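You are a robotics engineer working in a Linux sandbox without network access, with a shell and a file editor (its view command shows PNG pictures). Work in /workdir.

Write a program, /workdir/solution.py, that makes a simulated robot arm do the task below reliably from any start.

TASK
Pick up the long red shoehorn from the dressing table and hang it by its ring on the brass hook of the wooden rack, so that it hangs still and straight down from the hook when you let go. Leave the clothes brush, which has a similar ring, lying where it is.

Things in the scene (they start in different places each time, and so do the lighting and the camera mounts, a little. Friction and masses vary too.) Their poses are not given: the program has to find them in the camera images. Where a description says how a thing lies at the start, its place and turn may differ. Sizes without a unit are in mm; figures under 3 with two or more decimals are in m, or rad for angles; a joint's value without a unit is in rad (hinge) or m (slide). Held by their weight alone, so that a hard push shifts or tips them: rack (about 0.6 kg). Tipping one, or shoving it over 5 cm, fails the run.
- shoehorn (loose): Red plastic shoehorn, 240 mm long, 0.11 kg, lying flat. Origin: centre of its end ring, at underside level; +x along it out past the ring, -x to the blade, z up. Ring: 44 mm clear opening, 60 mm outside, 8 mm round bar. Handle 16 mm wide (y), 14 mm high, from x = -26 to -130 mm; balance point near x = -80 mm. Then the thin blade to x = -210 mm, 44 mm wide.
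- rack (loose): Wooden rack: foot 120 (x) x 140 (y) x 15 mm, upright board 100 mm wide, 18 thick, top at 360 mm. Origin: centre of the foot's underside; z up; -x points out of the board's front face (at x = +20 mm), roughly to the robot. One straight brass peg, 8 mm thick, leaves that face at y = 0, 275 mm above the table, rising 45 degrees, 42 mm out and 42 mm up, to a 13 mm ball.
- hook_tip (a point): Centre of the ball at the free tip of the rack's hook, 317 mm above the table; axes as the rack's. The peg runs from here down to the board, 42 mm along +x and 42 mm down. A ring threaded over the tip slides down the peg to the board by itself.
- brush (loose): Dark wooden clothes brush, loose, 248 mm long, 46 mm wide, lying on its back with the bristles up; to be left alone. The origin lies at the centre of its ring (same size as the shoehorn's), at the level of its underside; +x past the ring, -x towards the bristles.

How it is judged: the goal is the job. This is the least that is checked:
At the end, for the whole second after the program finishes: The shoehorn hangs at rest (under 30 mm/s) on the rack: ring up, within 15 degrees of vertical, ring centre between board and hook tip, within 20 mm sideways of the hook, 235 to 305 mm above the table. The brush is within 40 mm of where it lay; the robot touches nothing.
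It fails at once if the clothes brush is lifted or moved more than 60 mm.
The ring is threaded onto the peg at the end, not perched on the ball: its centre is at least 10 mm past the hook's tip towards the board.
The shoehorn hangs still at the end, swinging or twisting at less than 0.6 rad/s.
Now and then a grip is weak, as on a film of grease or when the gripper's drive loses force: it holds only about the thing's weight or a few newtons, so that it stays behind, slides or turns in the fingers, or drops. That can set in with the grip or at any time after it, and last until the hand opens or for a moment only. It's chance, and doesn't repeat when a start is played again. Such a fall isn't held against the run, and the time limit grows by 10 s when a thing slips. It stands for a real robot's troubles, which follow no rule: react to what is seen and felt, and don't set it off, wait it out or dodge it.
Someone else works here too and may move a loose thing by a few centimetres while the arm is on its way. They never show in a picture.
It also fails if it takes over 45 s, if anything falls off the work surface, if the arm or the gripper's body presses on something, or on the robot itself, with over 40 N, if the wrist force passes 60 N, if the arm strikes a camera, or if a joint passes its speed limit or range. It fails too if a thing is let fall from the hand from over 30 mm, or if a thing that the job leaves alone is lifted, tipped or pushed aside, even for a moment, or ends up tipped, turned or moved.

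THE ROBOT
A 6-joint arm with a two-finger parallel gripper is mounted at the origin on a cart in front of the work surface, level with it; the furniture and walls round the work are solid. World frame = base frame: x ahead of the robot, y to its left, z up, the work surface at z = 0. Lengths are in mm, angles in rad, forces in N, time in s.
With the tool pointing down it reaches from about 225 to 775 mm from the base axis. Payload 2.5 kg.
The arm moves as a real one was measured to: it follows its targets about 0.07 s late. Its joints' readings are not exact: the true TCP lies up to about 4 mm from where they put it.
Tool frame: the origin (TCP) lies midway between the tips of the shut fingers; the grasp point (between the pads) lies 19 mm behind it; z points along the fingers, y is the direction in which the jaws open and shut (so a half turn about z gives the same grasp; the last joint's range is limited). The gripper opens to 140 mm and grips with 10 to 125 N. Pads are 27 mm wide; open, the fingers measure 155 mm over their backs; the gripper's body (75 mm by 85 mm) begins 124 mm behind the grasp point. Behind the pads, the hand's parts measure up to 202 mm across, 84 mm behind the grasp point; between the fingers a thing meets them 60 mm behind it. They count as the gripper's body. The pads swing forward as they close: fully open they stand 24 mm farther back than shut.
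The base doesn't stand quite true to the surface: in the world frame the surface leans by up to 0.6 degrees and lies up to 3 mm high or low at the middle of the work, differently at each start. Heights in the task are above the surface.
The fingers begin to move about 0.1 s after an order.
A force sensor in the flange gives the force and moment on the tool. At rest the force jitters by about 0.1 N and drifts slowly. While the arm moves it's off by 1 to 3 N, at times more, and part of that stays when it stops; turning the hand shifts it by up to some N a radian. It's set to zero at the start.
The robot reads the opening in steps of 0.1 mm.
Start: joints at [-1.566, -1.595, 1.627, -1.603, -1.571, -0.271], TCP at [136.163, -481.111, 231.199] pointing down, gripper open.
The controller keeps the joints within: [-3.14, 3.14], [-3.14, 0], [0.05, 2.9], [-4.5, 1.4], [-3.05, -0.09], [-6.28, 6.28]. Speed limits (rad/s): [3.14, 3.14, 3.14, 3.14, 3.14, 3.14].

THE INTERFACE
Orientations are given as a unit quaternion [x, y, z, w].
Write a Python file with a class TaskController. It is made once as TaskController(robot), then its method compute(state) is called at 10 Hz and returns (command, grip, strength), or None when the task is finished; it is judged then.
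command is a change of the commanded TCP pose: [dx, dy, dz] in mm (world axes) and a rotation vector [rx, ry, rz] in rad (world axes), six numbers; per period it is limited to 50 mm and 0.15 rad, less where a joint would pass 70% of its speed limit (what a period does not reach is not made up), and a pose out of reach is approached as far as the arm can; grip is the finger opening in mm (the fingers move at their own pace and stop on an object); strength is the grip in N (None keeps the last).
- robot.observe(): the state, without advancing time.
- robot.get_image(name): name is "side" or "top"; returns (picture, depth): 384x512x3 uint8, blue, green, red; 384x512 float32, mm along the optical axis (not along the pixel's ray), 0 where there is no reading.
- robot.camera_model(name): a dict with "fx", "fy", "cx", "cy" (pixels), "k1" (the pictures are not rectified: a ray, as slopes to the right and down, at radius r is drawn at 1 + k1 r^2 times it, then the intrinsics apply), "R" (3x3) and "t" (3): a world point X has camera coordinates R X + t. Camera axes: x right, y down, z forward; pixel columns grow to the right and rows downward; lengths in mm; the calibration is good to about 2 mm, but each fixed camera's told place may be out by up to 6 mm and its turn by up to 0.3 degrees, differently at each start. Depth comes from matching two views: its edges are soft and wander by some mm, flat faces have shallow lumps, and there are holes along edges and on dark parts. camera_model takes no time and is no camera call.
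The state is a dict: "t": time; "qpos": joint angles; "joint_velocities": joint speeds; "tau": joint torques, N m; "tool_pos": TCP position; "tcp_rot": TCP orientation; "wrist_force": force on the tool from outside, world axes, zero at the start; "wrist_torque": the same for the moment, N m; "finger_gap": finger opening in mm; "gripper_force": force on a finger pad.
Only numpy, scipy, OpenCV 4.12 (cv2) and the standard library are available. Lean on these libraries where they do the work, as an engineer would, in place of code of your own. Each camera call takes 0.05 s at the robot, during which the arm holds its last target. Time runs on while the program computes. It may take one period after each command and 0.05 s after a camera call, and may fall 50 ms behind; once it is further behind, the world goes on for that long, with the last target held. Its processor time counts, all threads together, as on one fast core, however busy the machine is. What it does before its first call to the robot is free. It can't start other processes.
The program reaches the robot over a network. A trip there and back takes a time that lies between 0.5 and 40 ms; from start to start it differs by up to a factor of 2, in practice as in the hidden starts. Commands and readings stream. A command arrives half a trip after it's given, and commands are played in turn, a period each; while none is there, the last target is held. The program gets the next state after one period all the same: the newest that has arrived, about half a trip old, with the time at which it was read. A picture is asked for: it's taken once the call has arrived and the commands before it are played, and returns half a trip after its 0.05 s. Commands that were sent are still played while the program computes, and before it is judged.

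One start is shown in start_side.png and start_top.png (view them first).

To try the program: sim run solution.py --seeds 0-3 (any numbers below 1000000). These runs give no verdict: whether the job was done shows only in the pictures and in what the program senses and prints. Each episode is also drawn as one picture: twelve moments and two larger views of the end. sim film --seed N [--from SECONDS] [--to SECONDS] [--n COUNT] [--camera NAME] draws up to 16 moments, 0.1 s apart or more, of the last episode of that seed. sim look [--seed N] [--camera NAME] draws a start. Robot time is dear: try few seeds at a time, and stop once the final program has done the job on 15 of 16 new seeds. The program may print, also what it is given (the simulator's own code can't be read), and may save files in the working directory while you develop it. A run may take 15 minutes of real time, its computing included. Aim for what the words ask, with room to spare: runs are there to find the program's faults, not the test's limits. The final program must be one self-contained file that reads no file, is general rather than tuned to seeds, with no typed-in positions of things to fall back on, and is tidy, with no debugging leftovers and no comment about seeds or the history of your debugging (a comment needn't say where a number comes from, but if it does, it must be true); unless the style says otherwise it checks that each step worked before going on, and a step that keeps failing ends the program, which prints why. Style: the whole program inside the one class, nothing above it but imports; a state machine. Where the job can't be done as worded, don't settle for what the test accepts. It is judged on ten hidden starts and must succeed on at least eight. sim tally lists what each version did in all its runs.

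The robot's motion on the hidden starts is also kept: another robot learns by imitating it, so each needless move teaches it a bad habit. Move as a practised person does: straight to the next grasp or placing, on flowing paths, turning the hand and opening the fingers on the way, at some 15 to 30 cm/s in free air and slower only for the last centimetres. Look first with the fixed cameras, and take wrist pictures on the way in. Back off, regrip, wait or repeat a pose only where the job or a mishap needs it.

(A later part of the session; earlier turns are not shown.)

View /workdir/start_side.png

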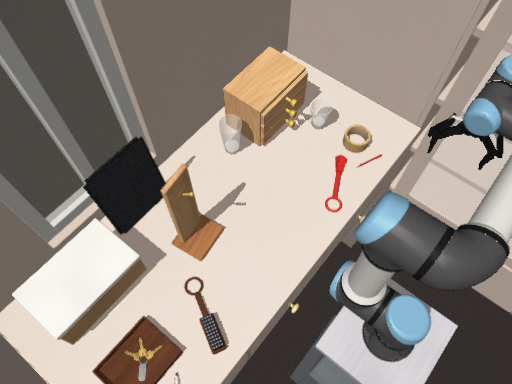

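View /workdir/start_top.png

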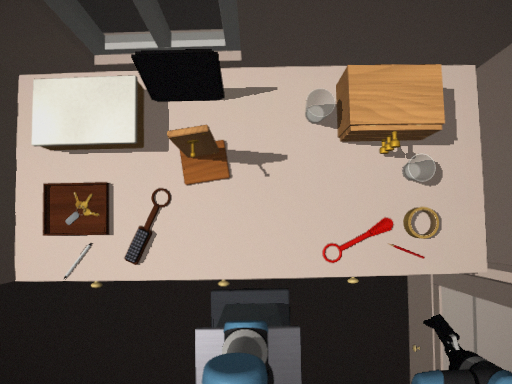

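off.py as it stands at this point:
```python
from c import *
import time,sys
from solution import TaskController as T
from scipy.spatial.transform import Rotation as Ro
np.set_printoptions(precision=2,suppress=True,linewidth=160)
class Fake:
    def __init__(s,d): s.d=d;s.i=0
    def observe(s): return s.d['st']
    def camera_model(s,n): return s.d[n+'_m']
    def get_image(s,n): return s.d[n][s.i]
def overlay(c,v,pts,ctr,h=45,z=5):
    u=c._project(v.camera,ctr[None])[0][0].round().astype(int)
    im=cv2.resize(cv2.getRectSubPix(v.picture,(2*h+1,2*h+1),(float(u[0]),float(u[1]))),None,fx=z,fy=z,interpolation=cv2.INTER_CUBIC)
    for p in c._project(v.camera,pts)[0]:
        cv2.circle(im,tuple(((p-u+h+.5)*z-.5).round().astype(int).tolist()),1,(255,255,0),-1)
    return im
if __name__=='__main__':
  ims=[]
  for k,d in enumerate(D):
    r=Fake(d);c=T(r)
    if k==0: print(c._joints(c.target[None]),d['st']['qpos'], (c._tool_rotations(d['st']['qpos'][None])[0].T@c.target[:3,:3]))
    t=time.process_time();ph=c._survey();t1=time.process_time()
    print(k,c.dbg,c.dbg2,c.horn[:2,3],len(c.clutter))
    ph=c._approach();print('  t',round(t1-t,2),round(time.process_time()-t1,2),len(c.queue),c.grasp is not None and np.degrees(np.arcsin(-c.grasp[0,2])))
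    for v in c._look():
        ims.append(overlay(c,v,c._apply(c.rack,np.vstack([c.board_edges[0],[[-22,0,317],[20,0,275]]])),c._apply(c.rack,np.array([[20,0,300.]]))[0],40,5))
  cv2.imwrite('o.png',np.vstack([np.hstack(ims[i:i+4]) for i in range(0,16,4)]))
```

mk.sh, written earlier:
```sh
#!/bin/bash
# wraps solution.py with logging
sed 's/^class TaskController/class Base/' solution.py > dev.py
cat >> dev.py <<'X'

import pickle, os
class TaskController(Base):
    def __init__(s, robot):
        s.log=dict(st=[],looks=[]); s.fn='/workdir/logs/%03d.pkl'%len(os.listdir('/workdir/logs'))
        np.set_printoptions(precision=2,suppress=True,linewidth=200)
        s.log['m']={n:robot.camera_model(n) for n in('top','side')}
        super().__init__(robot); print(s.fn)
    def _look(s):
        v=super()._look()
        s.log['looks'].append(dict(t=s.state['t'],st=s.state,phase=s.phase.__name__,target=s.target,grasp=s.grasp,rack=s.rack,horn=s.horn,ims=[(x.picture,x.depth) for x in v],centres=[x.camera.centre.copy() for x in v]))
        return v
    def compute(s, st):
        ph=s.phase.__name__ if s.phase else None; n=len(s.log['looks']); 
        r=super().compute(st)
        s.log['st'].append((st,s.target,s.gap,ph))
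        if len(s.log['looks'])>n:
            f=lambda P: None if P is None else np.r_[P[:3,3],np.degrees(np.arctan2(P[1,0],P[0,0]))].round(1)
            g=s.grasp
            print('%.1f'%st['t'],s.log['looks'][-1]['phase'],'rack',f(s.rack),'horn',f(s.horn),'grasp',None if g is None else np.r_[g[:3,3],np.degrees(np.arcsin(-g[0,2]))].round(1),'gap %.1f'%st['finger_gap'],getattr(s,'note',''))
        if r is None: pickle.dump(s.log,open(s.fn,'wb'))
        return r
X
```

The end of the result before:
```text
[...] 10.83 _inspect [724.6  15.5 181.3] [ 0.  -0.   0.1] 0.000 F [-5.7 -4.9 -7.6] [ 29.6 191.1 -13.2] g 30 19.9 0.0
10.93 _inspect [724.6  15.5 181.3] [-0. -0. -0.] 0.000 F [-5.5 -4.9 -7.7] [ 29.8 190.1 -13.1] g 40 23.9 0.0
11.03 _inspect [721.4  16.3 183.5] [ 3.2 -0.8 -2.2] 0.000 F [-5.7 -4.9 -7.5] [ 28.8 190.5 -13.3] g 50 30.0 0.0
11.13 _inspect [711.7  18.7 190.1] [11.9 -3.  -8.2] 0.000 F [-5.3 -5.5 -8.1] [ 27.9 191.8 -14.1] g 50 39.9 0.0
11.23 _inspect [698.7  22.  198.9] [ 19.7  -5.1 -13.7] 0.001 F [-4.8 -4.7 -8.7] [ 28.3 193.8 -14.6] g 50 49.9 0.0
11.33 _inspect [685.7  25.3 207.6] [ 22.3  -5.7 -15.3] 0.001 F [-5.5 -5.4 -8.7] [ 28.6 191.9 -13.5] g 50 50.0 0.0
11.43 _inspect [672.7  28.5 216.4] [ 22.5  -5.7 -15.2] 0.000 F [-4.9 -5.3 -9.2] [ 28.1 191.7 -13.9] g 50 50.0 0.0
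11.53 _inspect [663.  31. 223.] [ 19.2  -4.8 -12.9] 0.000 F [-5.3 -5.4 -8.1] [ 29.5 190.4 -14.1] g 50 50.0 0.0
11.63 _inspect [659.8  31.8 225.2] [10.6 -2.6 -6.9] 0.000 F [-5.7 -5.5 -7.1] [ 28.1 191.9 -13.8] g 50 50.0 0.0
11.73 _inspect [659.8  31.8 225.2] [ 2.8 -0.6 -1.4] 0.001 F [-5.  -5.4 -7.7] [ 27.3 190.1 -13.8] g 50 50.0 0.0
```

```bash
cd /workdir; sed -i "s|s.fn='/workdir/logs/%03d.pkl'%len(os.listdir('/workdir/logs'))|s.fn='/workdir/logs/%04d.pkl'%(int(robot.camera_model('top')['t'][2]*1e3)%10000)|" mk.sh
cat > ov.py <<'E'
from off import *
class LogRobot:
    def __init__(s,L): s.L=L;s.k=0
    def observe(s): return s.L['st'][0][0]
    def camera_model(s,n): return s.L['m'][n]
    def get_image(s,n): return s.L['looks'][s.k]['ims'][n=='side']
def load(f):
    L=pickle.load(open(f,'rb'));r=LogRobot(L);return L,r,T(r)
def goto(L,r,c,k):
    r.k=k;l=L['looks'][k];c.state=l['st'];c.target=l['target'];c.grasp=l['grasp'];c.rack=l['rack'];c.horn=l['horn']
    for cam,ce in zip(c.cameras.values(),l['centres']): cam.centre=ce.copy()
    return l,c._look()
if __name__=='__main__':
  L,r,c=load(sys.argv[1]);cols=[]
  for k in range(1,len(L['looks'])):
    l,v=goto(L,r,c,k);c.rack=c._find_rack(v) if c._find_rack(v) is not None else c.rack
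    if l['phase']=='_aim': h=c._find_lying(v)
    elif l['phase']=='_inspect': h=c._find_aloft(v,[c._hang_pose(4,-10)])
    else: h=c._find_aloft(v,[c.target@np.linalg.inv(c.grasp)])
    rel=np.linalg.inv(c._hang_pose(4,0))@h
    print(l['phase'],c.dbg2,rel[:3,3],np.degrees(Ro.from_matrix(rel[:3,:3]).as_rotvec()))
    ims=[]
    for x in v:
        ims.append(overlay(c,x,c._apply(h,c.horn_balls[::2,:3]),c._apply(h,np.array([[-80.,0,0]]))[0],45,5))
        x.picture=x.picture.copy();x.picture[x.red]=(255,0,255)
        ims.append(overlay(c,x,h[None,:3,3],c._apply(h,np.array([[-80.,0,0]]))[0],45,5))
    cols.append(np.hstack(ims))
  cv2.imwrite('o.png',np.vstack(cols))
E
python3 ov.py logs/000.pkl
```

View /workdir/o.png

```text
_aim (0.3304227888584137, (np.float64(1.0), [np.float64(0.7402597402597403), np.float64(0.012987012987012988)], [np.float64(0.0), np.float64(0.0)])) [-275.    -79.45  141.93] [83.78 58.6  83.8 ]
_thread (np.float64(0.9971509971509972), [np.float64(0.7467532467532467), np.float64(0.6883116883116883)], [np.float64(0.0), np.float64(0.0)]) [57.55  4.   86.22] [-0.46 -1.28 -0.58]
_release (np.float64(1.0), [np.float64(0.7987012987012987), np.float64(0.577922077922078)], [np.float64(0.0), np.float64(0.0)]) [-7.76  0.33  1.37] [0.55 0.76 0.52]
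_inspect (np.float64(1.0), [np.float64(0.8701298701298701), np.float64(0.8636363636363636)], [np.float64(0.032467532467532464), np.float64(0.0)]) [-7.91  0.82  1.09] [-0.27 -0.12  0.57]
```

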